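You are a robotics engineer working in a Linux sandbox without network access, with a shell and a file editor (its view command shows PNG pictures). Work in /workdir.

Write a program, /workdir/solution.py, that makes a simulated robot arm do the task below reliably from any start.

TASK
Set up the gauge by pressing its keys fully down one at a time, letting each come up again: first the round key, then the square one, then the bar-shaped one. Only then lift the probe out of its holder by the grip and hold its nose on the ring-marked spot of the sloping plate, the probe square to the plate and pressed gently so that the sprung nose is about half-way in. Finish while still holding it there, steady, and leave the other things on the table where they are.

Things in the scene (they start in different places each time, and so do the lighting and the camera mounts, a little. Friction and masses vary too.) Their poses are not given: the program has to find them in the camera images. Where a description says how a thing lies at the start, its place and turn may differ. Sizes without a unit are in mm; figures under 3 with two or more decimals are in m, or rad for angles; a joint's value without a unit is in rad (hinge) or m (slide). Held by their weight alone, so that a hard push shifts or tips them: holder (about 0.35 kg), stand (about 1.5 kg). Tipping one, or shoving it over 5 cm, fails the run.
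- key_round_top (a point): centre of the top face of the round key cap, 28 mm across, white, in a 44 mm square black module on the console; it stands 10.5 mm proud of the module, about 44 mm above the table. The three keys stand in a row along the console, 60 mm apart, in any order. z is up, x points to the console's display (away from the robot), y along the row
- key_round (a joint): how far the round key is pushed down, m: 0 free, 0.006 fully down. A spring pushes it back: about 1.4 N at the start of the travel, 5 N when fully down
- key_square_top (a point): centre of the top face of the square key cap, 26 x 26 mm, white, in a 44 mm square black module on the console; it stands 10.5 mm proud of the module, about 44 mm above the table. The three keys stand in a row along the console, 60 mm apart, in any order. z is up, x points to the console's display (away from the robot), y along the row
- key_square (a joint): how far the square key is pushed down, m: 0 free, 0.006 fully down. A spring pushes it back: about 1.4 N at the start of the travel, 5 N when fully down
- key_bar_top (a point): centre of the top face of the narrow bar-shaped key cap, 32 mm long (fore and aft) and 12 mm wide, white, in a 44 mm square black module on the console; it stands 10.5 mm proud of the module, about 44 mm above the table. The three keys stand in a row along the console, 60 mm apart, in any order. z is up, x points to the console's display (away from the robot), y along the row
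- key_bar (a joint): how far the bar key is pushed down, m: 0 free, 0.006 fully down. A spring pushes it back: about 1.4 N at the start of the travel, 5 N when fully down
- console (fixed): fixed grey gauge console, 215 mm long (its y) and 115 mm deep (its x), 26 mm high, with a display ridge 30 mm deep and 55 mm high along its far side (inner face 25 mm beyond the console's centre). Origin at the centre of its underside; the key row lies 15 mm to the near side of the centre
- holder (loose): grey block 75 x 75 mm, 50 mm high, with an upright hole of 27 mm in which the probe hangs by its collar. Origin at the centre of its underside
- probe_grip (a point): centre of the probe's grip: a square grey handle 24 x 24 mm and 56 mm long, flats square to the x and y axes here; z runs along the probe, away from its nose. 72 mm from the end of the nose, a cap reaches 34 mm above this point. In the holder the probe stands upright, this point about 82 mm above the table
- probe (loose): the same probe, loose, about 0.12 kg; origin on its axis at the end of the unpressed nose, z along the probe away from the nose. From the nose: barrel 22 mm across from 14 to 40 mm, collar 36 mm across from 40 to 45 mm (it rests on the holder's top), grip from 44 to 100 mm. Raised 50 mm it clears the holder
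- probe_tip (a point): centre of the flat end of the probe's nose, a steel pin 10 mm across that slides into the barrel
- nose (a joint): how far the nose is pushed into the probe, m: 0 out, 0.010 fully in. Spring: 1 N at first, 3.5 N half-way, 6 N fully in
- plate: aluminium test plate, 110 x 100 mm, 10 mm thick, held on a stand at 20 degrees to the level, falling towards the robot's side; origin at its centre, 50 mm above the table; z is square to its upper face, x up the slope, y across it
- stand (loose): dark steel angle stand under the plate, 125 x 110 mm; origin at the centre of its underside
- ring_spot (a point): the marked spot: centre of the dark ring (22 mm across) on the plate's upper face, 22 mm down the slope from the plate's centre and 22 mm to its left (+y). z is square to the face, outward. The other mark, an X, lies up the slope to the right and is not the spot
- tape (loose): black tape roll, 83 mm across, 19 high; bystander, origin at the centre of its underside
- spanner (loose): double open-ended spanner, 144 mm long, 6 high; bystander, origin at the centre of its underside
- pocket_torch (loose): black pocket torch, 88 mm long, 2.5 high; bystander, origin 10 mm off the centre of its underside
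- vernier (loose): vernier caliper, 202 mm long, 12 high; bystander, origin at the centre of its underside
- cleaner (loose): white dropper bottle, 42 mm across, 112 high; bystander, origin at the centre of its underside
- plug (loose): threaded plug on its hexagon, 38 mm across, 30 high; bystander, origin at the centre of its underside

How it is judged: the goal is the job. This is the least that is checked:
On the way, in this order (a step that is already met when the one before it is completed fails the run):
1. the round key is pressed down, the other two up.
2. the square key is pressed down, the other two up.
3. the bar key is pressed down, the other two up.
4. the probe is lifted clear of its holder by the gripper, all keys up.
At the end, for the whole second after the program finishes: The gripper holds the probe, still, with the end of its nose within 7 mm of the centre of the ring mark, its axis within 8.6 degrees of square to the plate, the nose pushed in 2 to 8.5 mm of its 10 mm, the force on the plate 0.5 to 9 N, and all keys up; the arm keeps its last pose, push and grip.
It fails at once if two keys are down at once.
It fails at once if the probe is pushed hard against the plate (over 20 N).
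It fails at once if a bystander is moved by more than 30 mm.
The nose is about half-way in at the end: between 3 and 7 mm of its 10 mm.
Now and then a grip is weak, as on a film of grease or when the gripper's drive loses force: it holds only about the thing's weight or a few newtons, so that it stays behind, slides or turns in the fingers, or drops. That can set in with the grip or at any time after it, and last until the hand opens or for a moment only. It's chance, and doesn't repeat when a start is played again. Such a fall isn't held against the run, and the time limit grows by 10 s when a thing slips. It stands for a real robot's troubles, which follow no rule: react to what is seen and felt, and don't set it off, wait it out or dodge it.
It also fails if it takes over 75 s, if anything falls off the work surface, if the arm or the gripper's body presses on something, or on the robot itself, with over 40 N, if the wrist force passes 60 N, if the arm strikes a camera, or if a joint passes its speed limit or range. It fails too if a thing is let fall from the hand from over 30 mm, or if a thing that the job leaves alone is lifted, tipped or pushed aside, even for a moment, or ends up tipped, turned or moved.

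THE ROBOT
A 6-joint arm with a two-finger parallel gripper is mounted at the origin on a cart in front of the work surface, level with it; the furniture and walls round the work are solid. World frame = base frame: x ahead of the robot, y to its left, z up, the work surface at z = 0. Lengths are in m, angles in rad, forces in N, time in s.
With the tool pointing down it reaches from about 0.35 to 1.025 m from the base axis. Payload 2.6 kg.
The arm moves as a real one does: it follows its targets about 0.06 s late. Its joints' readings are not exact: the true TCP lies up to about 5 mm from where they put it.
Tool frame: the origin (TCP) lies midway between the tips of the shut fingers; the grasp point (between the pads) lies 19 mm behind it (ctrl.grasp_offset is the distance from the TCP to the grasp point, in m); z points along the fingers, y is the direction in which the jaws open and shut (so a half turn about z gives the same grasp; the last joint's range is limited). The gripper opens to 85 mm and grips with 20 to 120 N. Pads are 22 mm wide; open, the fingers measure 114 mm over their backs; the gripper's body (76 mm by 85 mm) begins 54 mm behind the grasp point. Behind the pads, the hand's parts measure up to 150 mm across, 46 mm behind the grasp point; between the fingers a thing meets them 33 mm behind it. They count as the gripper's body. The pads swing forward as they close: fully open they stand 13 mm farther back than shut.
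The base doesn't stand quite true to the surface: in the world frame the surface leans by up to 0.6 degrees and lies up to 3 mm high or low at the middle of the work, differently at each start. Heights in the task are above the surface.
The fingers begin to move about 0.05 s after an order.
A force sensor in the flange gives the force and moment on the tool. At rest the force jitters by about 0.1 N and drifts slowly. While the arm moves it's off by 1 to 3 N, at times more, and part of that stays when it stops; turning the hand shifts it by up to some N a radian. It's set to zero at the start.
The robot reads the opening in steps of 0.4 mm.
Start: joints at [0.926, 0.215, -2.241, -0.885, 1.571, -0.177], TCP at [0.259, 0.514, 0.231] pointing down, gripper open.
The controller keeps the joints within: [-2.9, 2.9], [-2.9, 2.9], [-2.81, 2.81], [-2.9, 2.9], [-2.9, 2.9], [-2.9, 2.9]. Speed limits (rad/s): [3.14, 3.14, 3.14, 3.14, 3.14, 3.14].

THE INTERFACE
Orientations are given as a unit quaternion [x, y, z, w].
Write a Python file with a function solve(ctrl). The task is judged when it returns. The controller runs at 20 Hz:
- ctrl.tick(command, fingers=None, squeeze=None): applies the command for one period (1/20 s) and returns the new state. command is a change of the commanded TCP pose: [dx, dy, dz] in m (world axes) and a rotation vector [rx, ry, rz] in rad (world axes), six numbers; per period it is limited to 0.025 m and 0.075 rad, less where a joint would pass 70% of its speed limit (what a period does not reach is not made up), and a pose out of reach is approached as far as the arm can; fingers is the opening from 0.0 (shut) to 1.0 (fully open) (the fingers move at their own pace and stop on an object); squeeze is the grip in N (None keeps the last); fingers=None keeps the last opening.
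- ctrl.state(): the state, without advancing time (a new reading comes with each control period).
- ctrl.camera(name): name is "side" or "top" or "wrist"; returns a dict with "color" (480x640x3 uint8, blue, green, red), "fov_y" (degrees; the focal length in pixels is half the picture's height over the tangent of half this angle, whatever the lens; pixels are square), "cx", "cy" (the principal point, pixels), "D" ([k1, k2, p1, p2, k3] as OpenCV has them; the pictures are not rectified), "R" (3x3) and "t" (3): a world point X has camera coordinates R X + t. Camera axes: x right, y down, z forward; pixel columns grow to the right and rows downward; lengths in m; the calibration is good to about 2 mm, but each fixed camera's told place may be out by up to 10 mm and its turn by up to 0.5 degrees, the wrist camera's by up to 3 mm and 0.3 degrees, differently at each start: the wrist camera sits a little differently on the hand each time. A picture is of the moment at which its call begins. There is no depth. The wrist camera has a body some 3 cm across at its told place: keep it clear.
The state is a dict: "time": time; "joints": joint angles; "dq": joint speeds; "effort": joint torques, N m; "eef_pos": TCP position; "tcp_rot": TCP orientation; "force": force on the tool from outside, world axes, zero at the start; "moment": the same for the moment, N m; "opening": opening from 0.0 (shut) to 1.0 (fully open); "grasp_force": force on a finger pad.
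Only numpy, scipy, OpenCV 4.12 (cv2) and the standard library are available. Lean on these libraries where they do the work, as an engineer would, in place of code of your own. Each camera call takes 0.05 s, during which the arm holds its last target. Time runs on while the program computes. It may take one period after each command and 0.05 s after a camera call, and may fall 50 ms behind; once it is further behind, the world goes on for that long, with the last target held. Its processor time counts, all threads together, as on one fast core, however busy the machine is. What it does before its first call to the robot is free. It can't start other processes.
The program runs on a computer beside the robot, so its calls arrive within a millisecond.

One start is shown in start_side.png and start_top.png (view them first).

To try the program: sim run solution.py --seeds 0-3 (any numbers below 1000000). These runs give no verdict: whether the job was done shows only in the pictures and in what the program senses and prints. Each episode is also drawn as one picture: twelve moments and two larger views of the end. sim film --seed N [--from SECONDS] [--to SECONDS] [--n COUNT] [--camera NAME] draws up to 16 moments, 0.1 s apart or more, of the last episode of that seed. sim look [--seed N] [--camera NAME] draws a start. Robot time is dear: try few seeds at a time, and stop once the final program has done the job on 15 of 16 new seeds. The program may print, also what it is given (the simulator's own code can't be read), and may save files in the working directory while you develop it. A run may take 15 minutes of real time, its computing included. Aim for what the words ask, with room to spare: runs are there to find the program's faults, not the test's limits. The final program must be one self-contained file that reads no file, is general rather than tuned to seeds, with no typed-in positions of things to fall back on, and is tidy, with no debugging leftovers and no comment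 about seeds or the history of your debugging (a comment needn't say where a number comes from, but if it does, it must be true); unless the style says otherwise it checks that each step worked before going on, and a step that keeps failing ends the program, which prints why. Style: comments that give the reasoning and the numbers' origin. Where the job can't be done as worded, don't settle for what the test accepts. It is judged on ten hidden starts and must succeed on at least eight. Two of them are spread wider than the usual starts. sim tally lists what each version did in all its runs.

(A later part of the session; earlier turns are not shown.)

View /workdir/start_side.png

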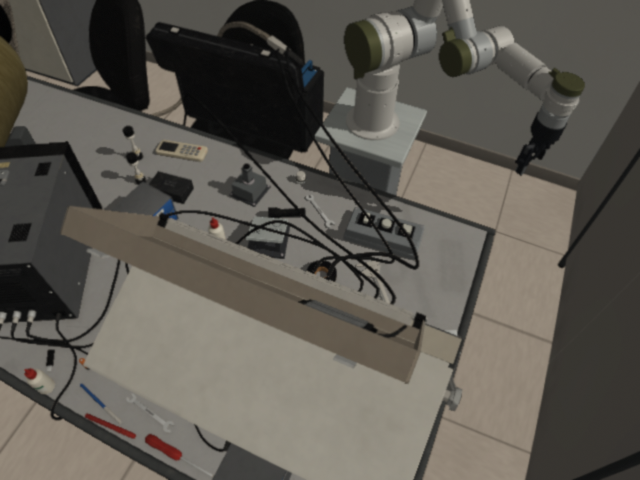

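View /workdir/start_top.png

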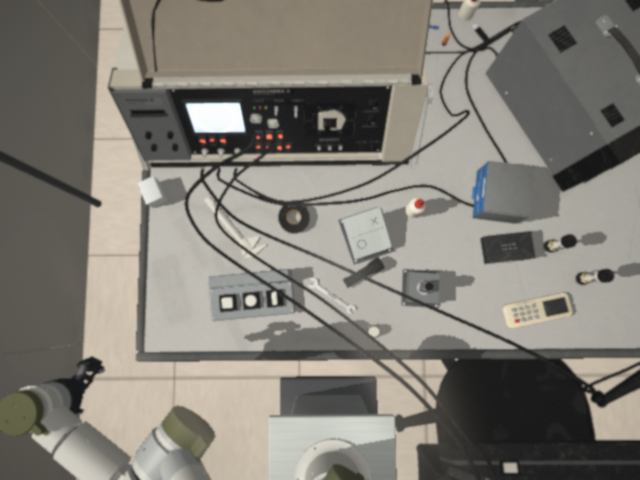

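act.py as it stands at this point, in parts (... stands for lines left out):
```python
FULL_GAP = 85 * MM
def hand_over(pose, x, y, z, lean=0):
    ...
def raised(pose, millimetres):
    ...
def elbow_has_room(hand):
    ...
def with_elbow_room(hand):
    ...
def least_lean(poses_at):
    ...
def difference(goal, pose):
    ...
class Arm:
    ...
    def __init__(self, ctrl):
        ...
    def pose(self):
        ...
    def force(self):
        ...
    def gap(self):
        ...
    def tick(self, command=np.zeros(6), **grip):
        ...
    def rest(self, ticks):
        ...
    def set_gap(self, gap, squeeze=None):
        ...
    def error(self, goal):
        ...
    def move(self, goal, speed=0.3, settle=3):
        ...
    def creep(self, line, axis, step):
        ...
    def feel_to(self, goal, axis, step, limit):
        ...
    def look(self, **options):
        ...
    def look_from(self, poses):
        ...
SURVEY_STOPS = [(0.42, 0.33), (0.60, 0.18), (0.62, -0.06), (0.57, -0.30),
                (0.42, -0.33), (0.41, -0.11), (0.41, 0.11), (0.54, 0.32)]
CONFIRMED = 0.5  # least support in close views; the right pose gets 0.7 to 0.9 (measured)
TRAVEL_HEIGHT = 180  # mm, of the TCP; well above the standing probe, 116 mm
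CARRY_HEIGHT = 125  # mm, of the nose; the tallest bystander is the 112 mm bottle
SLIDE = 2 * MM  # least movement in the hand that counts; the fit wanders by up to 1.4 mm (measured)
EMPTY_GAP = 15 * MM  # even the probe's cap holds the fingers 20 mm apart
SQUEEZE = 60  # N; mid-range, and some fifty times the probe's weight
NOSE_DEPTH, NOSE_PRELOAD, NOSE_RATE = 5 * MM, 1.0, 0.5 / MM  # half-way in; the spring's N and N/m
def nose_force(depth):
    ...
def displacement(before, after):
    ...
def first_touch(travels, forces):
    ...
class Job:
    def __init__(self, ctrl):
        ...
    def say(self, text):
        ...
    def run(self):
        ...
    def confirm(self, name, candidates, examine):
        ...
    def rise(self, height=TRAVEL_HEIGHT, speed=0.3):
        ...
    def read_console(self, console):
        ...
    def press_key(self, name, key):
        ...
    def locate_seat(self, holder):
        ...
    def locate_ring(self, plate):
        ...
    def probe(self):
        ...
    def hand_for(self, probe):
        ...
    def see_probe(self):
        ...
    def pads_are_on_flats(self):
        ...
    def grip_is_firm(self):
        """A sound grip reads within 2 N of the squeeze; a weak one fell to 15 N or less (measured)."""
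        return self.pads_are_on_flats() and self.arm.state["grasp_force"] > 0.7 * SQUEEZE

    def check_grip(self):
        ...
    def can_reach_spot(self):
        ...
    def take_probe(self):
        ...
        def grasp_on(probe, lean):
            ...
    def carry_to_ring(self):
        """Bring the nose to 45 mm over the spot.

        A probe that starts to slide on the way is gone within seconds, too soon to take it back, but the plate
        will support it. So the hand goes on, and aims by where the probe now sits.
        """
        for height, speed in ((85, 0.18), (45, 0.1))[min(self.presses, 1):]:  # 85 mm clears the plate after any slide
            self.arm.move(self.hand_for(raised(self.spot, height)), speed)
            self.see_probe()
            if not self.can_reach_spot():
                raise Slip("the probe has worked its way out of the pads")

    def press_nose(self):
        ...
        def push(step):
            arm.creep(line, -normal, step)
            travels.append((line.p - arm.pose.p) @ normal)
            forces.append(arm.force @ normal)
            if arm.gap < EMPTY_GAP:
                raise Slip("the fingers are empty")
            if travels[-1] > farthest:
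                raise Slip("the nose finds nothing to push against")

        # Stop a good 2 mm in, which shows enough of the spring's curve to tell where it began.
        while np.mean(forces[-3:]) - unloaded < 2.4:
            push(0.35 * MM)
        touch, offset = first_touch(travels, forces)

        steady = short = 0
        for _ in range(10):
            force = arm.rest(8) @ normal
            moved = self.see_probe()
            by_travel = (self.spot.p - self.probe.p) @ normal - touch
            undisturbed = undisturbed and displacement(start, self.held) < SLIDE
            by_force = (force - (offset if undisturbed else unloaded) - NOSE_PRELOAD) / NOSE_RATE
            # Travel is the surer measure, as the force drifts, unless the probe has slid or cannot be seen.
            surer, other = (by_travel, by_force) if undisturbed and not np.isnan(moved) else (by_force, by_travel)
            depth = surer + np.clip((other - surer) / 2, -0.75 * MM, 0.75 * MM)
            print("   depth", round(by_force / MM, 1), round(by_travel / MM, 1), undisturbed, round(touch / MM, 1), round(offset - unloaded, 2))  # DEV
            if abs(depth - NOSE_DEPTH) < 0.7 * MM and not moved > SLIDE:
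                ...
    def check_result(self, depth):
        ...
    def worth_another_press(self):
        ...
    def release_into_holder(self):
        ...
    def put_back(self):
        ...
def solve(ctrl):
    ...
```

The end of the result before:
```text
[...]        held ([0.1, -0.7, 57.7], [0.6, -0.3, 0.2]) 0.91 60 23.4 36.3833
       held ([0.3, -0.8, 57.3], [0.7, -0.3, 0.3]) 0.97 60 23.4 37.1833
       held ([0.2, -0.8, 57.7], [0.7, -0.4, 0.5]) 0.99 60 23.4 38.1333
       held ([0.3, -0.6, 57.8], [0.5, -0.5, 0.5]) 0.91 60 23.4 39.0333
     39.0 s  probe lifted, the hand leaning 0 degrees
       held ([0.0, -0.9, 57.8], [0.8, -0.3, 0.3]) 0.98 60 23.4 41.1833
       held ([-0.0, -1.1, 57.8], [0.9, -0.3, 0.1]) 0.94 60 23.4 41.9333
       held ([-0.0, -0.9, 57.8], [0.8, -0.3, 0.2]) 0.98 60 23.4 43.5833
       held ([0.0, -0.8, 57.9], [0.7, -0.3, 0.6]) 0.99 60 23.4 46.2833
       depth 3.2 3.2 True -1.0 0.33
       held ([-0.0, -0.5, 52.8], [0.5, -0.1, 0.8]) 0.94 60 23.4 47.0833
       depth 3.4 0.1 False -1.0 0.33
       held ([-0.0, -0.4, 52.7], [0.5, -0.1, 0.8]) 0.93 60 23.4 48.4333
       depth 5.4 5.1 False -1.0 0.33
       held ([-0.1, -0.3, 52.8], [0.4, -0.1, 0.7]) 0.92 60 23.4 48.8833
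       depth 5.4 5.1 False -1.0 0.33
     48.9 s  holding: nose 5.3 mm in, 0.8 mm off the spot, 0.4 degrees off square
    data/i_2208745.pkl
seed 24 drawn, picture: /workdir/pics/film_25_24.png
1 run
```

```bash
cd /workdir; python3 - <<'E'
s=open('act.py').read()
def rep(a,b):
    global s
    assert s.count(a)==1,a
    s=s.replace(a,b)
def between(a,b,new):
    global s
    i=s.index(a);j=s.index(b,i);s=s[:i]+new+s[j:]
between("            by_travel = (self.spot.p","            if abs(depth - NOSE",'''            undisturbed = undisturbed and displacement(start, self.held) < SLIDE
            depth = (force - (offset if undisturbed else unloaded) - NOSE_PRELOAD) / NOSE_RATE
            if undisturbed and not np.isnan(moved):
                # The force drifts, so the hand's travel counts for more as long as the probe is seen not to slide.
                travel = (line.p - arm.pose.p) @ normal - touch
                depth = travel + np.clip((depth - travel) / 2, -0.75 * MM, 0.75 * MM)
''')
rep("            if abs(depth - NOSE_DEPTH) < 0.7 * MM and not moved > SLIDE:","            if abs(depth - NOSE_DEPTH) < 0.7 * MM and not moved > SLIDE:")
rep("a weak one fell to 15 N or less","weak ones read 16 N or less")
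rep('''        for height, speed in ((85, 0.18), (45, 0.1))[min(self.presses, 1):]:  # 85 mm clears the plate after any slide
''','''        stages = [(45, 0.1)] if self.presses else [(85, 0.18), (45, 0.1)]  # 85 mm clears the plate after any slide
        for height, speed in stages:
''')
open('act.py','w').write(s)
E
cat vis.py act.py | grep -v '# DEV' > solution.py; python3 -m pyflakes solution.py 2>/dev/null; awk 'length>120{print FILENAME": "FNR": "length}' solution.py; cat solution.py | sed -n 1,330p
```

```bash
cd /workdir; sed -n '331,$p' solution.py
```

```text
solution.py: 136: 124
solution.py: 256: 128
solution.py: 257: 127
solution.py: 580: 121
solution.py: 610: 123
solution.py: 627: 124
solution.py: 635: 136
solution.py: 699: 130
solution.py: 704: 123
solution.py: 796: 121
"""Press the gauge's keys in order, then hold the probe on the ring mark of the sloping plate.

Everything is found with the wrist camera, by fitting edge models of the things to several pictures at once,
because hanging cables and the arm's shadow spoil any single one. Heights that matter to the millimetre, the
keys' stops and the plate's face, are found by touch. The probe is watched in the hand, so that a slip is
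made good.
"""
from collections import namedtuple
from itertools import permutations, product

import cv2
import numpy as np
from scipy.optimize import least_squares
from scipy.spatial.transform import Rotation

cv2.setNumThreads(1)

MM = 0.001
X, Y, Z = np.eye(3)


class Failure(Exception):
    """A step that kept failing; the message says which."""


class Slip(Exception):
    """The probe has moved in the fingers, or left them."""


class Pose(namedtuple("Pose", "p R")):
    """Rigid transform with position p and rotation matrix R; `a @ b` chains two of them."""

    def __matmul__(self, other):
        return Pose(self.at(other.p), self.R @ other.R)

    def at(self, points):
        return np.asarray(points) @ self.R.T + self.p

    def inverse(self):
        return Pose(-self.R.T @ self.p, self.R.T)

    @property
    def yaw(self):
        return np.arctan2(self.R[1, 0], self.R[0, 0])


def turn(axis, angle):
    return cv2.Rodrigues(axis * float(angle))[0]


DOWN = turn(X, np.pi)  # tool pointing down, with the camera on the +x side
PAD_DEPTH = 19  # mm from the TCP back to the middle of the pads


def upright(x, y, z, yaw):
    return Pose(np.array([x, y, z]), turn(Z, yaw))


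# ---------------------------------------------------------------- edge models
# A model is a table of sample points on a thing's edges, one per row:
# position (m), tangent, facing, kind. A point is in sight if the camera lies on the side that
# `facing` points to; this stands in for a full test of what hides what.
POINT, TANGENT, FACING, KIND = slice(0, 3), slice(3, 6), slice(6, 9), 9
ANY, BRIGHT, DARK, LINE = 0, 1, -1, 2  # a step either way, bright or dark inside, a thin dark line
SPACING = 3 * MM


def edge(points, tangents, kind, out=0.0, up=1.0):
    """Rows for an anticlockwise outline; facing = out * (outward normal) + up * z."""
    facing = out * np.cross(tangents, Z) + up * Z
    return np.c_[points, tangents, facing, np.full(len(points), kind)]


def segment(a, b, kind, **facing):
    a, b = np.array(a) * MM, np.array(b) * MM
    length = np.linalg.norm(b - a)
    count = max(2, round(length / SPACING))
    along = (np.arange(count)[:, None] + 0.5) / count
    return edge(a + along * (b - a), np.tile((b - a) / length, (count, 1)), kind, **facing)


def rectangle(centre, size_x, size_y, kind, **facing):
    corners = centre + np.array([[1, -1, 0], [1, 1, 0], [-1, 1, 0], [-1, -1, 0]]) * [size_x / 2, size_y / 2, 0]
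    return np.vstack([segment(corners[i - 1], corners[i], kind, **facing) for i in range(4)])


def circle(centre, diameter, kind, **facing):
    angles = np.linspace(0, 2 * np.pi, round(np.pi * diameter * MM / SPACING * 1.5), endpoint=False)
    radial = np.c_[np.cos(angles), np.sin(angles), 0 * angles]
    return edge((centre + radial * diameter / 2) * MM, np.cross(Z, radial), kind, **facing)


def placed(model, pose):
    return np.c_[pose.at(model[:, POINT]), model[:, TANGENT] @ pose.R.T, model[:, FACING] @ pose.R.T, model[:, KIND]]


# The outline of an upright prism is its top rim on the far side and its foot on the near side.
FAR, NEAR = dict(out=-1, up=0), dict(out=1, up=0)

# Sizes are in mm and from the task, unless marked as measured in wrist pictures. Round parts show as
# polygons, whose mean diameter is a little under the stated one.
POLYGON = 0.975

# Console: the key modules and the long edges of the display ridge. The origin is on the table under the middle key.
KEY_TOP, KEY_SLOTS = 44, (-60, 0, 60)
CONSOLE = np.vstack([rectangle((0, y, KEY_TOP - 10.5), 44, 44, DARK) for y in KEY_SLOTS]
                    + [segment((x, -100, 55), (x, 100, 55), ANY) for x in (40, 70)])
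KEY_CAPS = {"round": circle((0, 0, KEY_TOP), 28 * POLYGON, BRIGHT),  # in the order in which they are pressed
            "square": rectangle((0, 0, KEY_TOP), 26, 26, BRIGHT),
            "bar": rectangle((0, 0, KEY_TOP), 32, 12, BRIGHT)}

# Plate: the origin is on the table under the plate's centre; FACE is its upper face.
# The X and the scribed line are measured; they locate the ring when a cable hides it.
SLOPE = turn(Y, -np.radians(20))
FACE = Pose(50 * MM * Z + SLOPE @ (5 * MM * Z), SLOPE)
RING = FACE @ Pose(np.array([-22, 22, 0]) * MM, np.eye(3))
PLATE = placed(np.vstack([rectangle((0, 0, 0), 110, 100, ANY), circle((-22, 22, 0), 22, LINE),
                          segment((17, -33, 0), (33, -17, 0), LINE), segment((17, -17, 0), (33, -33, 0), LINE),
                          segment((2, -42, 0), (2, 42, 0), LINE)]), FACE)

# Holder: the foot flange (measured) shows only where the block does not hide it.
HOLDER = np.vstack([rectangle((0, 0, 50), 75, 75, ANY), rectangle((0, 0, 3), 94, 94, ANY, out=47, up=9)])

# Probe: the origin is at the end of the nose. Measured: the cap, and the two dark lines round the grip.
PROBE_SEAT = 10 * MM  # height of the nose above the table while the probe hangs in the holder
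GRIP_CENTRE, COLLAR_TOP, GRIP_LINES = 72, 45, (50, 94)
CAP = np.vstack([circle((0, 0, 105.5), 19.8, DARK, **FAR), circle((0, 0, 101.5), 19.8, DARK, **NEAR)])
COLLAR = circle((0, 0, COLLAR_TOP), 36 * POLYGON, ANY, out=55, up=3)
PROBE = np.vstack([CAP, COLLAR, rectangle((0, 0, GRIP_LINES[1]), 24, 24, ANY),
                   rectangle((0, 0, GRIP_LINES[0]), 24, 24, DARK, **NEAR)])
LOADED_HOLDER = np.vstack([HOLDER, placed(np.vstack([CAP, COLLAR]), upright(0, 0, PROBE_SEAT, 0))])
# In the hand the fingers hide the probe's sides; what shows is the cap and the side that faces the camera (+x).
BARREL_END = circle((0, 0, 16), 22 * POLYGON, ANY)
HELD_PROBE = np.vstack([CAP, COLLAR[COLLAR[:, 0] > 11 * MM], BARREL_END[BARREL_END[:, 0] > 8 * MM]]
                       + [segment((12, y, GRIP_LINES[0] + 4), (12, y, GRIP_LINES[1] - 4), ANY) for y in (-11.5, 11.5)]
                       + 2 * [segment((12, -10, z), (12, 10, z), LINE) for z in GRIP_LINES])  # the surest edges count twice


# --------------------------------------------------------------------- vision
FINGER_ROW, PALM_ROW = 295, 445  # rows of the wrist picture below which the fingers and the palm hide things (measured)
EDGE_STEP = 0.02  # least slope of log brightness, per pixel, that counts as an edge


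class View:
    """A rectified wrist picture in log brightness, in which an edge is as strong in shadow as in light."""

    def __init__(self, shot, hand, last_row=FINGER_ROW):
        colour = shot["color"]
        focal = colour.shape[0] / 2 / np.tan(np.radians(shot["fov_y"]) / 2)
        self.K = np.array([[focal, 0, shot["cx"]], [0, focal, shot["cy"]], [0, 0, 1]])
        grey = cv2.undistort(cv2.cvtColor(colour, cv2.COLOR_BGR2GRAY), self.K, np.asarray(shot["D"]))
        self.image = cv2.GaussianBlur(np.log(grey.astype(np.float32) + 20), (0, 0), 0.7)  # +20 calms dark noise
        self.R = np.asarray(shot["R"])
        self.eye = -self.R.T @ shot["t"]
        self.hand = hand
        self.last_row = last_row

    def project(self, points, shift=np.zeros(3)):
        """Pixels of world points, with the camera moved by `shift` in the tool frame."""
        rays = (points - self.eye - self.hand.R @ shift) @ (self.K @ self.R).T
        return rays[:, :2] / rays[:, 2:]

    def match(self, model, reach, shift=np.zeros(3)):
        """Look across each model edge that is in sight for the picture's edge, up to `reach` pixels off.

        Returns the rows in sight, their pixels and normals, and the edge's offset (nan where there is none).
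        """
        pixels = self.project(model[:, POINT], shift)
        facing = np.einsum("ij,ij->i", self.eye - model[:, POINT], model[:, FACING]) > 0
        inside = np.all((pixels > 8) & (pixels < [self.image.shape[1] - 8, self.last_row]), axis=1)
        rows = np.flatnonzero(facing & inside)
        pixels = pixels[rows]
        if not len(rows):
            return rows, pixels, pixels, np.zeros(0)
        along = self.project(model[rows, POINT] + MM * model[rows, TANGENT], shift) - pixels
        along /= np.linalg.norm(along, axis=1, keepdims=True)
        inward = np.c_[along[:, 1], -along[:, 0]]
        steps = np.arange(-reach - 3, reach + 4)
        grid = pixels[:, None] + steps[:, None] * inward[:, None]
        profile = np.mean([cv2.remap(self.image, np.float32(grid + k * along[:, None]), None, cv2.INTER_LINEAR,
                                     borderMode=cv2.BORDER_REPLICATE) for k in (-1.5, 0, 1.5)], axis=0)
        slope = (profile[:, 3:-1] - profile[:, 1:-3]) / 2
        dip = (profile[:, 4:] + profile[:, :-4]) / 2 - profile[:, 2:-2]
        kind = model[rows, KIND, None]
        response = np.select([kind == LINE, kind == ANY], [dip, np.abs(slope)], kind * slope)
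        before, here, after = response[:, :-2], response[:, 1:-1], response[:, 2:]
        peak = (here >= before) & (here > after) & (here > EDGE_STEP)
        # Strength saturates, so that a black cable does not outbid a faint edge in the right place.
        merit = peak * np.minimum(here, 4 * EDGE_STEP) * np.exp(-0.5 * (steps[3:-3] / reach) ** 2)
        best = np.arange(len(rows)), merit.argmax(axis=1)
        subpixel = 0.5 * (before - after)[best] / np.minimum((before - 2 * here + after)[best], -1e-9)
        return rows, pixels, inward, np.where(peak[best], steps[3:-3][best[1]] + subpixel, np.nan)


def support(model, views, shift=np.zeros(3), tolerance=1.2):
    """Share of the placed model's points in sight that lie on an edge of the pictures."""
    offsets = np.concatenate([view.match(model, int(np.ceil(tolerance)) + 1, shift)[3] for view in views])
    return np.sum(np.abs(offsets) < tolerance) / max(len(offsets), len(model) / 4)


def fit(model, views, pose_of, start, spread, shift_of=lambda q: np.zeros(3), reaches=(7, 4, 2)):
    """Adjust the parameters q from `start` until the model at pose_of(q) lies on the pictures' edges.

    `spread` is how far each parameter may be expected to lie from its start. Returns q and its support.
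    """
    start, spread = np.array(start, float), np.array(spread, float)
    q = start
    for reach in reaches:
        pairs = []
        for view in views:
            rows, pixels, inward, offsets = view.match(placed(model, pose_of(q)), reach, shift_of(q))
            found = np.isfinite(offsets)
            target = np.einsum("ij,ij->i", pixels, inward) + offsets
            pairs.append((view, model[rows[found], POINT], inward[found], target[found]))

        def residuals(q):
            pose, shift = pose_of(q), shift_of(q)
            misses = [np.einsum("ij,ij->i", view.project(pose.at(points), shift), inward) - target
                      for view, points, inward, target in pairs]
            return np.concatenate(misses + [(q - start) / spread])

        q = least_squares(residuals, q, x_scale=spread, loss="cauchy", f_scale=reach / 4, max_nfev=8).x
    return q, support(placed(model, pose_of(q)), views, shift_of(q))


def fit_upright(model, views, pose, shift=np.zeros(3), **options):
    q, score = fit(model, views, lambda q: upright(*q), [*pose.p, pose.yaw], [5 * MM] * 3 + [0.1],
                   lambda q: shift, **options)
    return upright(*q), score


class Survey:
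    """Finds things anywhere on the table in pictures taken from several places.

    The pictures are laid onto level planes and their edge strength is averaged. Edges at a plane's height
    coincide there, while hanging cables and the arm's moving shadow smear out.
    """

    CORNER, CELL, SIZE = np.array([0.24, -0.60]), 2 * MM, (310, 600)  # the free table within the arm's reach
    MARGIN = 65  # cells; covers the largest model
    LAYER = 8 * MM
    DIRECTIONS = 8

    def __init__(self, views):
        self.views = views
        self.layers = {}

    def layer(self, index):
        """Edge strength from 0 to 1 for each edge direction, on the plane at height index * LAYER."""
        if index not in self.layers:
            total = np.zeros((self.DIRECTIONS, *self.SIZE), np.float32)
            seen = np.zeros(self.SIZE, np.float32)
            for view in self.views:
                origin = np.r_[self.CORNER, index * self.LAYER] - view.eye
                warp = view.K @ view.R @ np.c_[self.CELL * Y, self.CELL * X, origin]
                plane = cv2.warpPerspective(view.image[:view.last_row, 4:], np.array([[1, 0, -4], [0, 1, 0], [0, 0, 1]]) @ warp,
                                            self.SIZE[::-1], flags=cv2.INTER_LINEAR | cv2.WARP_INVERSE_MAP, borderValue=np.nan)
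                gx, gy = (cv2.Sobel(plane, cv2.CV_32F, *order, scale=1 / 8) for order in ((0, 1), (1, 0)))
                valid = np.isfinite(gx + gy)
                left, top, width, height = cv2.boundingRect(valid.astype(np.uint8))
                box = np.s_[top:top + height, left:left + width]
                if not width:
                    continue
                seen += valid
                gx, gy = np.nan_to_num(gx[box]), np.nan_to_num(gy[box])
                for k in range(self.DIRECTIONS):
                    c, s = np.float32([np.cos(k * np.pi / self.DIRECTIONS), np.sin(k * np.pi / self.DIRECTIONS)])
                    across = np.abs(c * gy - s * gx) - 1.5 * np.abs(c * gx + s * gy)
                    total[k][box] += cv2.dilate(np.clip(across / (1.5 * EDGE_STEP), 0, 1), np.ones((3, 3)))
            self.layers[index] = np.pad(total / np.maximum(seen, 1), ((0, 0), (self.MARGIN,) * 2, (self.MARGIN,) * 2))
        return self.layers[index]

    def candidates(self, model, yaws, count):
        """The best-matching poses at `count` separate places."""
        model = model[model[:, FACING][:, 2] >= 0][::2]
        best, best_yaw = np.zeros((2, *self.SIZE), np.float32)
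        for yaw in yaws:
            score = np.zeros(self.SIZE, np.float32)
            for row in placed(model, upright(0, 0, 0, yaw)):
                i, j = np.round(row[:2] / self.CELL).astype(int) + self.MARGIN
                direction = round(np.arctan2(row[4], row[3]) / np.pi * self.DIRECTIONS) % self.DIRECTIONS
                score += self.layer(round(row[2] / self.LAYER))[direction, i:i + self.SIZE[0], j:j + self.SIZE[1]]
            best_yaw[score > best] = yaw
            best = np.maximum(best, score)
        for _ in range(count):
            i, j = np.unravel_index(best.argmax(), best.shape)
            yield upright(*(self.CORNER + self.CELL * np.array([i, j])), 0, best_yaw[i, j])
            cv2.circle(best, (int(j), int(i)), 10, 0, -1)

    def find(self, model, yaws, count=5):
        """Fitted candidate poses, the best supported first. `yaws` are the turns to try, in degrees."""
        fits = [fit_upright(model, self.views, pose, reaches=(4, 2))
                for pose in self.candidates(model, np.radians(yaws), count)]
        return [pose for pose, _ in sorted(fits, key=lambda found: -found[1])]


def key_evidence(view, console):
    """How well each cap's outline (rows) fits each slot of the console (columns) in one picture."""
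    console = fit_upright(CONSOLE, [view], console, reaches=(4, 2))[0]
    table = np.zeros((3, 3))
    for (row, cap), (column, y) in product(enumerate(KEY_CAPS.values()), enumerate(KEY_SLOTS)):
        def pose_of(q):
            return console @ upright(q[0], y * MM + q[1], 0, 0)
        q = fit(cap, [view], pose_of, [0, 0], [0.5 * MM] * 2, reaches=(3,))[0]
        table[row, column] = support(placed(cap, pose_of(q)), [view], tolerance=0.8)
    return table


def slipped_poses(view, held, shift):
    """Poses in the hand that a slipped probe may have: for each turn, the place that best fits the grip's dark lines.

    Between flat pads it can only slide in their plane and turn about the direction of the jaws.
    """
    darkness = cv2.morphologyEx(view.image, cv2.MORPH_BLACKHAT, np.ones((9, 1)))
    lines = np.array([[12, y, z] for z in GRIP_LINES for y in (-7, 0, 7)]) * MM
    places = np.mgrid[-15:15:0.7, 0:1, 50:125:0.7].reshape(3, -1).T * MM  # of the pads' middle, in the probe's frame
    pads = np.array([0, held.at(GRIP_CENTRE * MM * Z)[1], -PAD_DEPTH * MM])
    for lean in range(-30, 61, 3):
        rotation = DOWN @ turn(Y, -np.radians(lean))
        points = (view.hand @ Pose(pads, rotation)).at((lines - places[:, None]).reshape(-1, 3))
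        pixels = np.float32(view.project(points, shift)).reshape(len(places), -1, 2)
        best = cv2.remap(darkness, pixels, None, cv2.INTER_LINEAR).min(axis=1).argmax()
        yield Pose(pads - rotation @ places[best], rotation)


def fit_held(view, held, shift):
    """The probe's pose in the hand, given the pose `held` that it had last; None if it cannot be made out."""
    grip = Pose(GRIP_CENTRE * MM * Z, np.eye(3))

    def refine(start):
```

```text
        def moved(q):
            return start @ grip @ Pose(q[:3], turn(q[3:], 1)) @ grip.inverse()
        q, score = fit(HELD_PROBE, [view], lambda q: view.hand @ moved(q), np.zeros(6),
                       [1 * MM, 1 * MM, 2 * MM, 0.01, 0.03, 0.03], lambda q: shift)
        return moved(q), score

    pose, score = refine(held)
    if score < 0.75:
        starts = sorted(slipped_poses(view, held, shift),
                        key=lambda start: -support(placed(HELD_PROBE, view.hand @ start), [view], shift, 2.5))
        other, other_score = max(map(refine, starts[:5]), key=lambda found: found[1])
        if other_score > score + 0.1:
            pose, score = other, other_score
    return pose if score > 0.6 else None


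# ------------------------------------------------------------------------ arm
FULL_GAP = 85 * MM


def hand_over(pose, x, y, z, lean=0):
    """The hand with its TCP at (x, y, z) mm in the frame `pose`, pointing along -z and leaning `lean` degrees to +x."""
    return pose @ Pose(np.array([x, y, z]) * MM, turn(Y, np.radians(lean)) @ DOWN)


def raised(pose, millimetres):
    return pose @ upright(0, 0, millimetres * MM, 0)


def elbow_has_room(hand):
    """Whether the elbow folds to less than 2.77 rad of its 2.81 at this pose; near the base it would fold further.

    The link lengths are fitted to the arm's own readings of its joints and TCP.
    """
    shoulder_height, upper_arm, forearm, wrist_link, sideways, tool = 0.325, 0.444, 0.374, 0.234, 0.1015, 0.238
    wrist = hand.p - tool * hand.R[:, 2]
    heading = np.arctan2(wrist[1], wrist[0]) - np.arcsin(sideways / np.hypot(*wrist[:2]))
    outward = np.array([np.cos(heading), np.sin(heading), 0])
    link = np.array([-hand.R[2, 2], hand.R[:, 2] @ outward])  # square to the tool, in the arm's upright plane
    span = [wrist @ outward, wrist[2] - shoulder_height] - wrist_link * link / np.linalg.norm(link)
    return span @ span > upper_arm ** 2 + forearm ** 2 + 2 * upper_arm * forearm * np.cos(2.77)


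def with_elbow_room(hand):
    """The pose itself, or the nearest one farther from the base at which the elbow has room."""
    while not elbow_has_room(hand):
        hand = Pose(hand.p + MM * np.r_[hand.p[:2], 0] / np.hypot(*hand.p[:2]), hand.R)
    return hand


def least_lean(poses_at):
    """The least outward lean of the hand, in degrees, at which the elbow has room in all of poses_at(lean)."""
    for lean in range(0, 31, 5):
        if all(map(elbow_has_room, poses_at(lean))):
            return lean
    raise Failure("the work stands too near the robot")


def difference(goal, pose):
    return np.r_[goal.p - pose.p, Rotation.from_matrix(goal.R @ pose.R.T).as_rotvec()]


class Arm:
    """Motion on top of the controller's per-period increments."""

    def __init__(self, ctrl):
        self.ctrl = ctrl
        self.state = ctrl.state()

    @property
    def pose(self):
        return Pose(np.array(self.state["eef_pos"]), Rotation.from_quat(self.state["tcp_rot"]).as_matrix())

    @property
    def force(self):
        return np.array(self.state["force"])

    @property
    def gap(self):
        return self.state["opening"] * FULL_GAP

    def tick(self, command=np.zeros(6), **grip):
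        self.state = self.ctrl.tick(command, **grip)

    def rest(self, ticks):
        """Hold still and return the mean force."""
        forces = []
        for _ in range(ticks):
            self.tick()
            forces.append(self.force)
        return np.mean(forces, axis=0)

    def set_gap(self, gap, squeeze=None):
        self.tick(fingers=gap / FULL_GAP, squeeze=squeeze)

    def error(self, goal):
        return difference(goal, self.pose)

    def move(self, goal, speed=0.3, settle=3):
        """Straight move with a smooth start and stop, at a mean `speed` in m/s. It ends 1 to 2 mm off (measured)."""
        start, error = self.pose, self.error(goal)
        distance, angle = np.linalg.norm(error[:3]), np.linalg.norm(error[3:])
        # The peak rate is 1.5 times the mean, so 0.3 m/s and 0.9 rad/s keep within the limits per period.
        # Tilting swings the whole forearm round the TCP and takes much more joint speed than turning about z.
        seconds = max(distance / speed, angle / 0.9, np.linalg.norm(error[3:5]) / 0.4, np.sqrt(distance))
        u = np.linspace(0, 1, int(np.ceil(seconds * 20)) + 1)
        # The arm rings with a period of four ticks (measured); averaging the steps over four leaves that unexcited.
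        last = start
        for share in np.cumsum(np.convolve(np.diff(u * u * (3 - 2 * u)), np.ones(4) / 4)):
            step = with_elbow_room(Pose(start.p + share * error[:3], turn(error[3:], share) @ start.R))
            self.tick(difference(step, last))
            last = step
        self.rest(settle)

    def creep(self, line, axis, step):
        """One period's `step` along `axis`, steering onto the line that runs that way through the pose `line`."""
        command = 0.15 * self.error(line)
        command[:3] += (step - command[:3] @ axis) * axis
        self.tick(command)

    def feel_to(self, goal, axis, step, limit):
        """Creep along `axis` to `goal`. False if something pushed back with more than `limit` N on the way."""
        free = self.rest(1)
        for tick in range(1, 200):
            left = self.error(goal)[:3] @ axis
            if (free - self.force) @ axis > limit:
                break
            if left < 1 * MM:
                self.rest(2)
                return True
            self.creep(goal, axis, min(step, step * tick / 4, 0.2 * left + 0.1 * MM))  # ease in and out
        return False

    def look(self, **options):
        return View(self.ctrl.camera("wrist"), self.pose, **options)

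    def look_from(self, poses):
        views = []
        for pose in poses:
            self.move(pose)
            views.append(self.look())
        return views


# ------------------------------------------------------------------------ job
# Places from which the wrist camera, between them, sees the whole table in reach at least twice.
SURVEY_STOPS = [(0.42, 0.33), (0.60, 0.18), (0.62, -0.06), (0.57, -0.30),
                (0.42, -0.33), (0.41, -0.11), (0.41, 0.11), (0.54, 0.32)]
CONFIRMED = 0.5  # least support in close views; the right pose gets 0.7 to 0.9 (measured)
TRAVEL_HEIGHT = 180  # mm, of the TCP; well above the standing probe, 116 mm
CARRY_HEIGHT = 125  # mm, of the nose; the tallest bystander is the 112 mm bottle
SLIDE = 2 * MM  # least movement in the hand that counts; the fit wanders by up to 1.4 mm (measured)
EMPTY_GAP = 15 * MM  # even the probe's cap holds the fingers 20 mm apart
SQUEEZE = 60  # N; mid-range, and some fifty times the probe's weight
NOSE_DEPTH, NOSE_PRELOAD, NOSE_RATE = 5 * MM, 1.0, 0.5 / MM  # half-way in; the spring's N and N/m


def nose_force(depth):
    return (depth > 0) * (NOSE_PRELOAD + NOSE_RATE * depth)


def displacement(before, after):
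    """How far the end of the probe that moved more has moved between two poses."""
    ends = np.array([[0, 0, 0], [0, 0, 106 * MM]])
    return np.linalg.norm(after.at(ends) - before.at(ends), axis=1).max()


def first_touch(travels, forces):
    """Fit the nose spring's curve to an approach. Returns the travel at first touch and the sensor's offset."""
    touches = np.arange(min(travels), max(travels) + 0.1 * MM, 0.1 * MM)
    misfit = np.array(forces) - nose_force(np.array(travels) - touches[:, None])
    best = misfit.var(axis=1).argmin()
    return touches[best], misfit[best].mean()


class Job:
    def __init__(self, ctrl):
        self.arm = Arm(ctrl)
        self.shift = np.zeros(3)  # true minus told place of the wrist camera, in the tool frame
        self.ring = None  # pose of the marked spot
        self.holder = None
        self.seat = None  # pose of the probe while it hangs in the holder
        self.held = None  # pose of the probe in the tool frame
        self.spot = None  # pose that the probe is to have with its nose just touching the spot
        self.presses = 0  # presses tried with the present grip

    def say(self, text):
        print(f"{self.arm.state['time']:5.1f} s  {text}")

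    def run(self):
        survey = Survey(self.arm.look_from(hand_over(upright(x, y, 0, 0), 0, 0, 340) for x, y in SURVEY_STOPS))
        consoles = survey.find(CONSOLE, range(-60, 61, 4))
        plates = survey.find(PLATE, range(-60, 61, 4))
        holders = survey.find(LOADED_HOLDER, range(-44, 45, 4), count=8)

        console, keys = self.confirm("console", consoles, self.read_console)
        for name, key in keys.items():
            self.press_key(name, key)
        self.rise()

        # The console's square modules resemble the holder, but nothing can stand where the console does.
        holders = [pose for pose in holders if np.any(np.abs(console.inverse().at(pose.p)[:2]) > [0.08, 0.12])]
        self.seat = self.confirm("probe in its holder", holders, self.locate_seat)
        self.ring = self.confirm("plate", plates, self.locate_ring)

        for _ in range(6):
            try:
                if self.held is None:
                    self.take_probe()
                self.carry_to_ring()
                self.press_nose()
                return
            except Slip as slip:
                self.say(f"slip: {slip}")
                if not self.worth_another_press():
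                    self.release_into_holder()
        raise Failure("the probe slipped again and again")

    def confirm(self, name, candidates, examine):
        """Examine the survey's best candidates from close by, and return the first result that holds up."""
        for pose in candidates[:3]:
            result = examine(pose)
            if result is not None:
                return result
            self.rise()
        raise Failure(f"the {name} was not found")

    def rise(self, height=TRAVEL_HEIGHT, speed=0.3):
        here = self.arm.pose
        if here.p[2] < (height - 3) * MM:
            self.arm.move(Pose(np.r_[here.p[:2], height * MM], here.R), speed, settle=2)

    # Keys

    def read_console(self, console):
        """The console's pose and each key's, or None if the console is not there."""
        arm = self.arm
        arm.set_gap(0, squeeze=40)  # the shut fingers make the stylus
        views, evidence = [], np.zeros((3, 3))
        # A cable can hide a cap from one place, so go on looking from others until one order of the keys leads clearly.
        for stop in ((-30, 50, 150), (-40, -50, 140), (-30, 0, 100), (10, 40, 130), (-80, 0, 150), (0, -60, 120),
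                     (-60, 70, 110), (-60, -70, 110)):
            views += arm.look_from([hand_over(console, *stop)])
            if len(views) < 3:
                continue
            console, score = fit_upright(CONSOLE, views, console)
            if score < CONFIRMED:
                return None
            evidence += sum(key_evidence(view, console) for view in (views if len(views) == 3 else views[-1:]))
            orders = sorted(((evidence[range(3), order].sum(), order) for order in permutations(range(3))), reverse=True)
            lead = orders[0][0] - orders[1][0]
            if lead > 1.2:  # an unhidden view adds about 1 (measured)
                self.say(f"console at {console.p.round(3)}, support {score:.2f}, key order leads by {lead:.1f}")
                return console, {name: console @ upright(0, KEY_SLOTS[slot] * MM, KEY_TOP * MM, 0)
                                 for name, slot in zip(KEY_CAPS, orders[0][1])}
        raise Failure("the keys' shapes could not be told apart")

    def press_key(self, name, key):
        """Push the key to its stop and let it up again, checking both against the spring's force."""
        arm = self.arm
        lean = least_lean(lambda lean: [hand_over(key, -10, 0, z, lean) for z in (-10, 22)])
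        back = -8 if lean else 0  # mm; a leaning finger touches with its outer edge, 11 mm from the TCP
        above = hand_over(key, back, 0, 22, lean)  # 11 mm above the display ridge
        for _ in range(2):
            arm.move(above)
            arm.move(hand_over(key, back, 0, 11, lean))  # the key's height as seen is good to about 5 mm
            free = arm.rest(2)[2]
            down, up = [], []
            # The spring gives 5 N at most, so 8 N is the stop. The arm is stiff: go slowly just before it.
            while arm.force[2] - free < 8 and arm.pose.p[2] > key.p[2] - 14 * MM:
                down.append((arm.pose.p[2], arm.force[2] - free))
                arm.creep(above, -Z, (0.3 if down[-1][1] > 3.5 else 0.7) * MM)
            pressed = arm.rest(4)[2] - free
            stop = arm.pose.p[2]
            for _ in range(7):
                arm.creep(above, Z, 1.0 * MM)
                up.append((arm.pose.p[2], arm.force[2] - free))
            arm.move(above, settle=2)
            # From 1 to 5 mm above the stop the spring gives about 3 N, going down and, if the key follows, coming up.
            springs = [np.mean([force for z, force in trace if 1 * MM < z - stop < 5 * MM] or [0]) for trace in (down, up)]
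            if pressed > 6.5 and min(springs) > 1.2:
                self.say(f"{name} key pressed to its stop with {pressed:.0f} N and released")
                return
        raise Failure(f"the {name} key did not go down to a stop and spring back")

    # Finding the probe and the spot

    def locate_seat(self, holder):
        """The pose of the probe in the holder, or None.

        The hand turns between the views. An error in the camera's told place turns with it while the holder
        stays put, so the same fit also calibrates the camera.
        """
        arm = self.arm
        arm.set_gap(FULL_GAP)
        outward = np.arctan2(holder.p[1], holder.p[0])
        views = arm.look_from(hand_over(upright(*holder.p, outward + yaw), -25, 0, TRAVEL_HEIGHT) for yaw in (1.1, 0, -1.1))
        q, score = fit(LOADED_HOLDER, views, lambda q: upright(*q[:4]), [*holder.p, holder.yaw, *self.shift[:2]],
                       [5 * MM] * 3 + [0.1] + [3 * MM] * 2, lambda q: np.r_[q[4:], 0], reaches=(12, 7, 4, 2))
        holder, shift = upright(*q[:4]), np.r_[q[4:], 0]
        # The probe hangs loosely in its hole, turned any way.
        start = max((holder @ upright(0, 0, PROBE_SEAT, yaw) for yaw in np.radians(range(-45, 45, 3))),
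                    key=lambda pose: support(placed(PROBE, pose), views, shift))
        seat, probe_score = fit_upright(PROBE, views, start, shift, reaches=(4, 2))
        self.say(f"probe at {seat.p.round(3)}, support {score:.2f} and {probe_score:.2f}, camera off by {(shift[:2] / MM).round(1)} mm")
        if score < CONFIRMED or probe_score < 0.4:
            return None
        self.holder, self.shift = holder, shift
        return seat

    def locate_ring(self, plate):
        """The pose of the marked spot, or None. The hand looks square at the plate, as it will stand at the end."""
        ring = plate @ RING
        views = self.arm.look_from(hand_over(ring, x, y, 140) for x, y in ((0, -70), (-10, 50), (-30, -10)))
        plate, score = fit_upright(PLATE, views, plate, self.shift)
        self.say(f"ring at {(plate @ RING).p.round(3)}, support {score:.2f}")
        return plate @ RING if score >= CONFIRMED else None

    # Holding the probe

    @property
    def probe(self):
        return self.arm.pose @ self.held

    def hand_for(self, probe):
        """The hand's pose that brings the held probe to the pose `probe`."""
        return probe @ self.held.inverse()

    def see_probe(self):
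        """Update the probe's pose in the hand from a picture. Returns how far it has moved there, or nan if unseen."""
        if self.arm.gap < EMPTY_GAP:
            raise Slip("the fingers are empty")
        held = fit_held(self.arm.look(last_row=PALM_ROW), self.held, self.shift)
        if held is None:  # a cable close to the lens can hide it; the last pose stands until the next look
            return np.nan
        before, self.held = self.held, held
        return displacement(before, held)

    def pads_are_on_flats(self):
        return abs(self.arm.gap - 24 * MM) < 2.5 * MM

    def grip_is_firm(self):
        """A sound grip reads within 2 N of the squeeze; weak ones read 16 N or less (measured)."""
        return self.pads_are_on_flats() and self.arm.state["grasp_force"] > 0.7 * SQUEEZE

    def check_grip(self):
        moved = self.see_probe()
        if moved > 3 * MM:
            raise Slip(f"the probe has moved {moved / MM:.0f} mm in the hand")
        if not self.grip_is_firm():
            raise Slip("the pads have lost their hold on the grip")

    def can_reach_spot(self):
        """Whether the probe, as it now sits in the hand, can be brought to the spot."""
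        pads = self.held.inverse().at(-PAD_DEPTH * MM * Z) / MM
        return (self.pads_are_on_flats() and abs(pads[0]) < 10 and pads[2] < 105  # a third of each pad is on the grip
                and all(elbow_has_room(self.hand_for(raised(self.spot, z))) for z in (-8, 30)))

    def take_probe(self):
        arm = self.arm
        # Of the grip's two pairs of flats, take the one that needs less turning on the way to the plate.
        yaw = self.ring.yaw + (self.seat.yaw - self.ring.yaw + np.pi / 4) % (np.pi / 2) - np.pi / 4
        self.seat = upright(*self.seat.p, yaw)

        def grasp_on(probe, lean):
            # The pads' middle goes just above the grip's centre, which keeps the cap clear of the hand.
            return raised(hand_over(probe, 0, 0, GRIP_CENTRE + 3, lean), PAD_DEPTH)

        lean = least_lean(lambda lean: [grasp_on(raised(pose, z), lean) for pose in (self.seat, self.ring) for z in (-8, 30, 60)])
        grasp = grasp_on(self.seat, lean)
        arm.set_gap(50 * MM)  # 13 mm clear on each side, and narrow enough to pass the neighbours
        if np.linalg.norm(arm.error(grasp)[:2]) > 30 * MM:
            arm.move(grasp_on(raised(self.seat, 100), lean), settle=2)
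        elif arm.pose.p[2] < grasp.p[2] + 55 * MM:  # the open fingers are still round the probe: leave it straight upwards
            self.rise(grasp.p[2] / MM + 60)
        arm.move(grasp_on(raised(self.seat, 60), lean))
        if not arm.feel_to(grasp, -Z, 5 * MM, limit=12):
            raise Failure("the fingers met something on the way down to the grip")
        arm.set_gap(0, SQUEEZE)
        arm.rest(8)
        self.held = arm.pose.inverse() @ self.seat
        self.see_probe()
        # Check while a slipping probe still drops back into its hole, when it is clear, and before leaving.
        for lift, speed in ((25, 0.06), (60, 0.06), (CARRY_HEIGHT - self.seat.p[2] / MM, 0.12)):
            arm.move(grasp_on(raised(self.seat, lift), lean), speed)
            self.check_grip()
        self.say(f"probe lifted, the hand leaning {lean} degrees")

        # With the jaws along the slope the tilted probe rests on a pad, and its weight cannot turn it between them.
        # Near the base the hand has to lean outwards instead.
        self.spot = self.ring @ upright(0, 0, 0, np.copysign(np.pi / 2, yaw - self.ring.yaw))
        if not self.can_reach_spot():
            self.spot = self.ring

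    def carry_to_ring(self):
        """Bring the nose to 45 mm over the spot.

        A probe that starts to slide on the way is gone within seconds, too soon to take it back, but the plate
        will support it. So the hand goes on, and aims by where the probe now sits.
        """
        stages = [(45, 0.1)] if self.presses else [(85, 0.18), (45, 0.1)]  # 85 mm clears the plate after any slide
        for height, speed in stages:
            self.arm.move(self.hand_for(raised(self.spot, height)), speed)
            self.see_probe()
            if not self.can_reach_spot():
                raise Slip("the probe has worked its way out of the pads")

    def press_nose(self):
        """Push the nose half-way in, and return once it has stayed so, on the spot and square."""
        arm, normal = self.arm, self.spot.R[:, 2]
        self.presses += 1
        start, unloaded = self.held, arm.rest(3) @ normal
        # 12 mm leaves room for the plate's height as seen, good to 3 mm (measured), and for a run-up without contact.
        clear = arm.feel_to(self.hand_for(raised(self.spot, 12)), -normal, 1.5 * MM, limit=3.5)
        undisturbed = not self.see_probe() > SLIDE and clear
        if undisturbed:
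            unloaded = arm.rest(3) @ normal

        line = self.hand_for(self.spot)
        # The hand can follow a sliding probe until the fingertips meet the collar; then the nose still has to go in.
        farthest = np.linalg.norm(self.held.p) - COLLAR_TOP * MM + 15 * MM
        travels, forces = [(line.p - arm.pose.p) @ normal], [arm.force @ normal]

        def push(step):
            arm.creep(line, -normal, step)
            travels.append((line.p - arm.pose.p) @ normal)
            forces.append(arm.force @ normal)
            if arm.gap < EMPTY_GAP:
                raise Slip("the fingers are empty")
            if travels[-1] > farthest:
                raise Slip("the nose finds nothing to push against")

        # Stop a good 2 mm in, which shows enough of the spring's curve to tell where it began.
        while np.mean(forces[-3:]) - unloaded < 2.4:
            push(0.35 * MM)
        touch, offset = first_touch(travels, forces)

        steady = short = 0
        for _ in range(10):
            force = arm.rest(8) @ normal
            moved = self.see_probe()
            undisturbed = undisturbed and displacement(start, self.held) < SLIDE
            depth = (force - (offset if undisturbed else unloaded) - NOSE_PRELOAD) / NOSE_RATE
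            if undisturbed and not np.isnan(moved):
                # The force drifts, so the hand's travel counts for more as long as the probe is seen not to slide.
                travel = (line.p - arm.pose.p) @ normal - touch
                depth = travel + np.clip((depth - travel) / 2, -0.75 * MM, 0.75 * MM)
            if abs(depth - NOSE_DEPTH) < 0.7 * MM and not moved > SLIDE:
                steady += 1
                if steady == 2:
                    return self.check_result(depth)
                continue
            steady, short = 0, short + 1 if depth < NOSE_DEPTH else 0
            for _ in range(int(abs(NOSE_DEPTH - depth) / (0.25 * MM))):
                push(np.sign(NOSE_DEPTH - depth) * 0.25 * MM)
            # Short twice running: the probe slides as it is pushed. Follow it until the collar stops that.
            while short > 1 and not undisturbed and np.mean(forces[-3:]) - unloaded < nose_force(NOSE_DEPTH) - 0.4:
                push(0.35 * MM)
        raise Slip("the nose does not stay half-way in")

    def check_result(self, depth):
        probe = self.spot.inverse() @ self.probe
        miss, lean = np.linalg.norm(probe.p[:2]), np.degrees(np.arccos(min(1, probe.R[2, 2])))
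        if miss > 4 * MM or lean > 5:  # a little over half of the task's limits, as these are estimates
            raise Slip(f"the nose is {miss / MM:.0f} mm off the spot and leans {lean:.0f} degrees")
        self.say(f"holding: nose {depth / MM:.1f} mm in, {miss / MM:.1f} mm off the spot, {lean:.1f} degrees off square")

    # After a slip

    def worth_another_press(self):
        """A slip on the plate may have been for a moment only; a second shows a grip that has to be made afresh."""
        return self.presses == 1 and self.grip_is_firm() and self.can_reach_spot()

    def release_into_holder(self):
        """End with the hand open and the probe hanging in its holder, ready to be gripped afresh."""
        try:
            self.put_back()
        except Slip:
            self.arm.set_gap(FULL_GAP)
            self.rise()
            self.seat = self.locate_seat(self.holder)
            if self.seat is None:
                raise Failure("the probe fell from the fingers and is not in its holder") from None
        self.held, self.presses = None, 0

    def put_back(self):
        arm = self.arm
        hole = upright(*self.holder.p[:2], self.seat.p[2], self.seat.yaw)
        self.see_probe()
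        if np.linalg.norm((self.probe.p - hole.p)[:2]) > 15 * MM:
            self.rise(CARRY_HEIGHT + (arm.pose.p[2] - self.probe.p[2]) / MM, speed=0.12)
            arm.move(self.hand_for(Pose(np.r_[hole.p[:2], CARRY_HEIGHT * MM], hole.R)), speed=0.15)
            self.see_probe()
        for _ in range(3):
            if self.probe.p[2] > hole.p[2] + 30 * MM:  # the barrel is out of the hole, which is only 5 mm wider: aim it
                for _ in range(3):
                    arm.move(self.hand_for(raised(hole, 50)), speed=0.1)
                    if not self.see_probe() > SLIDE:
                        break
            arm.feel_to(self.hand_for(hole), -Z, 2 * MM, limit=5)
            self.see_probe()
            if self.probe.p[2] < hole.p[2] + 8 * MM:
                self.seat = upright(*(self.probe.p + hole.p)[:2] / 2, hole.p[2], hole.yaw)  # two rough guesses
                arm.set_gap(50 * MM)
                arm.rest(6)
                self.say("probe put back")
                return
            arm.move(self.hand_for(raised(hole, 50)), speed=0.08)
        raise Failure("the probe would not go back into its holder")


def solve(ctrl):
    job = Job(ctrl)
    try:
        job.run()
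    except Failure as failure:
        job.say(f"giving up: {failure}")
```

```bash
cd /workdir; python3 - <<'E'
s=open('solution.py').read()
def rep(a,b):
    global s
    assert s.count(a)==1,a
    s=s.replace(a,b)
rep('''(12, 10, z), LINE) for z in GRIP_LINES])  # the surest edges count twice''','''(12, 10, z), LINE) for z in GRIP_LINES])''')
rep("the side that faces the camera (+x).\n","the side that faces the camera (+x).\n# The dark lines show in any light, so they count twice.\n")
rep('''cv2.warpPerspective(view.image[:view.last_row, 4:], np.array([[1, 0, -4], [0, 1, 0], [0, 0, 1]]) @ warp,
                                            self.SIZE[::-1], flags=''','''cv2.warpPerspective(view.image[:view.last_row], warp, self.SIZE[::-1],
                                            flags=''')
rep('''                    across = np.abs(c * gy''','''                    # The slope across this direction, less that along it, so that clutter does not match everything.
                    across = np.abs(c * gy''')
rep("model = model[model[:, FACING][:, 2] >= 0][::2]","model = model[::2]  # every other point is enough for a first guess")
rep("cv2.circle(best, (int(j), int(i)), 10, 0, -1)","cv2.circle(best, (int(j), int(i)), 10, 0, -1)  # the next one lies at least 20 mm away")
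rep("# Places from which the wrist camera, between them, sees the whole table in reach at least twice.","# Stops of the hand, 340 mm up, whose overlapping wrist pictures cover the free table.")
rep("the right pose gets 0.7 to 0.9 (measured)","the right pose gets about 0.7 or more (measured)")
rep('''        # A cable can hide a cap from one place, so go on looking from others until one order of the keys leads clearly.''','''        # A cable can hide a cap from one place, so look from others until one order of the keys leads clearly.''')
rep('''            orders = sorted(((evidence[range(3), order].sum(), order) for order in permutations(range(3))), reverse=True)
            lead = orders[0][0] - orders[1][0]
''','''            ranked = sorted((evidence[range(3), order].sum(), order) for order in permutations(range(3)))
            lead, slots = ranked[-1][0] - ranked[-2][0], ranked[-1][1]
''')
rep("zip(KEY_CAPS, orders[0][1])","zip(KEY_CAPS, slots)")
rep('''            springs = [np.mean([force for z, force in trace if 1 * MM < z - stop < 5 * MM] or [0]) for trace in (down, up)]''','''            springs = [np.mean([force for z, force in trace if 1 * MM < z - stop < 5 * MM] or [0])
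                       for trace in (down, up)]''')
rep('''outward + yaw), -25, 0, TRAVEL_HEIGHT) for yaw in (1.1, 0, -1.1))''','''outward + yaw), -25, 0, TRAVEL_HEIGHT)
                              for yaw in (1.1, 0, -1.1))''')
rep('''{probe_score:.2f}, camera off by''','''{probe_score:.2f}, "
                 f"camera off by''')
rep('''        if score < CONFIRMED or probe_score < 0.4:''','''        if score < CONFIRMED or probe_score < 0.4:  # an empty holder gave the probe 0.1 (measured)''')
rep('''for pose in (self.seat, self.ring) for z in (-8, 30, 60)])''','''
                                        for pose in (self.seat, self.ring) for z in (-8, 30, 60)])''')
s=s.replace("lean) \n","lean)\n")
rep("  # the open fingers are still round the probe: leave it straight upwards","  # the open fingers are still round the probe")
rep('''mm off the spot, {lean:.1f} degrees off square")''','''mm off the spot, "
                 f"{lean:.1f} degrees off square")''')
rep("Near the base the hand has to lean outwards instead.","Near the base the hand's lean has to point outwards, and the jaws stay across the slope.")
open('solution.py','w').write(s)
E
awk 'length>120{print FNR": "length}' solution.py; grep -n ' $' solution.py; sim run solution.py --seeds 2000-2007 | grep -v 'key pressed\|drawn'
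```

```text
seed 2000: ran (49.75 s, 1.95 s of it while the program computed)
  peaks (forces smoothed over 0.04 s; joint_speed as a share of its limit): {'wrist_N': 14.29, 'joint_speed': 0.53}
  printed:
     13.7 s  console at [ 0.493  0.226 -0.004], support 0.70, key order leads by 2.9
     30.6 s  probe at [ 0.469 -0.306  0.013], support 0.87 and 0.64, camera off by [-1.6  1.8] mm
     34.3 s  ring at [ 0.6   -0.095  0.044], support 0.75
     40.3 s  probe lifted, the hand leaning 0 degrees
     48.4 s  holding: nose 5.0 mm in, 0.4 mm off the spot, 0.3 degrees off square
seed 2001: ran (53.53 s, 1.83 s of it while the program computed)
  peaks (forces smoothed over 0.04 s; joint_speed as a share of its limit): {'wrist_N': 14.77, 'joint_speed': 0.43}
  printed:
     13.7 s  console at [ 0.543  0.127 -0.01 ], support 0.73, key order leads by 1.9
     29.4 s  probe at [ 0.454 -0.293  0.007], support 0.88 and 0.78, camera off by [1.1 3.8] mm
     33.3 s  ring at [ 0.646 -0.189  0.04 ], support 0.79
     37.5 s  slip: the pads have lost their hold on the grip
     39.0 s  probe put back
     44.0 s  probe lifted, the hand leaning 0 degrees
     52.2 s  holding: nose 5.1 mm in, 0.4 mm off the spot, 0.0 degrees off square
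seed 2002: ran (47.95 s, 0.75 s of it while the program computed)
  peaks (forces smoothed over 0.04 s; joint_speed as a share of its limit): {'wrist_N': 15.43, 'joint_speed': 0.51}
  printed:
     12.5 s  console at [ 0.522  0.312 -0.005], support 0.76, key order leads by 2.4
     28.7 s  probe at [ 0.562 -0.228  0.007], support 0.87 and 0.81, camera off by [-2.2  2.6] mm
     32.2 s  ring at [ 0.635 -0.026  0.042], support 0.77
     38.2 s  probe lifted, the hand leaning 0 degrees
     46.6 s  holding: nose 5.3 mm in, 0.2 mm off the spot, 0.1 degrees off square
seed 2003: ran (49.03 s, 2.23 s of it while the program computed)
  peaks (forces smoothed over 0.04 s; joint_speed as a share of its limit): {'wrist_N': 13.87, 'joint_speed': 0.59}
  printed:
     13.8 s  console at [ 0.401  0.343 -0.013], support 0.89, key order leads by 3.3
     29.6 s  probe at [ 0.428 -0.221  0.003], support 0.89 and 0.75, camera off by [0.2 3.2] mm
     33.1 s  ring at [0.532 0.019 0.036], support 0.84
     39.1 s  probe lifted, the hand leaning 0 degrees
     47.6 s  holding: nose 5.3 mm in, 0.5 mm off the spot, 0.0 degrees off square
seed 2004: ran (47.15 s, 1.75 s of it while the program computed)
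  peaks (forces smoothed over 0.04 s; joint_speed as a share of its limit): {'wrist_N': 16.96, 'joint_speed': 0.51}
  printed:
     13.6 s  console at [ 0.523  0.157 -0.006], support 0.83, key order leads by 1.8
     28.1 s  probe at [ 0.421 -0.216  0.006], support 0.79 and 0.74, camera off by [-1.7  3.2] mm
     31.6 s  ring at [ 0.637 -0.104  0.04 ], support 0.82
     37.5 s  probe lifted, the hand leaning 0 degrees
     45.8 s  holding: nose 4.6 mm in, 0.4 mm off the spot, 0.1 degrees off square
seed 2005: ran (48.53 s, 1.98 s of it while the program computed)
  peaks (forces smoothed over 0.04 s; joint_speed as a share of its limit): {'wrist_N': 16.15, 'joint_speed': 0.68}
  printed:
     13.9 s  console at [ 0.402  0.204 -0.007], support 0.94, key order leads by 3.3
     29.3 s  probe at [ 0.52  -0.222  0.003], support 0.89 and 0.80, camera off by [-2.2 -0.3] mm
     32.9 s  ring at [ 0.524 -0.06   0.039], support 0.76
     38.9 s  probe lifted, the hand leaning 0 degrees
     47.2 s  holding: nose 5.0 mm in, 0.6 mm off the spot, 0.1 degrees off square
seed 2006: ran (49.4 s, 2.5 s of it while the program computed)
  peaks (forces smoothed over 0.04 s; joint_speed as a share of its limit): {'wrist_N': 13.66, 'joint_speed': 0.58}
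  printed:
     14.3 s  console at [ 0.458  0.344 -0.01 ], support 0.92, key order leads by 3.8
     30.5 s  probe at [ 0.522 -0.206  0.004], support 0.93 and 0.81, camera off by [-0.1  3.7] mm
     33.8 s  ring at [0.56  0.047 0.038], support 0.87
     39.9 s  probe lifted, the hand leaning 0 degrees
     48.0 s  holding: nose 4.8 mm in, 0.6 mm off the spot, 0.2 degrees off square
seed 2007: ran (50.2 s, 2.05 s of it while the program computed)
  peaks (forces smoothed over 0.04 s; joint_speed as a share of its limit): {'wrist_N': 13.02, 'joint_speed': 0.51}
  printed:
     13.8 s  console at [ 0.388  0.341 -0.006], support 0.96, key order leads by 2.2
     30.2 s  probe at [ 0.497 -0.213  0.004], support 0.92 and 0.79, camera off by [-0.  -0.5] mm
     33.6 s  ring at [0.487 0.021 0.04 ], support 0.74
     40.4 s  probe lifted, the hand leaning 15 degrees
     48.9 s  holding: nose 5.5 mm in, 0.3 mm off the spot, 0.1 degrees off square
8 run
```

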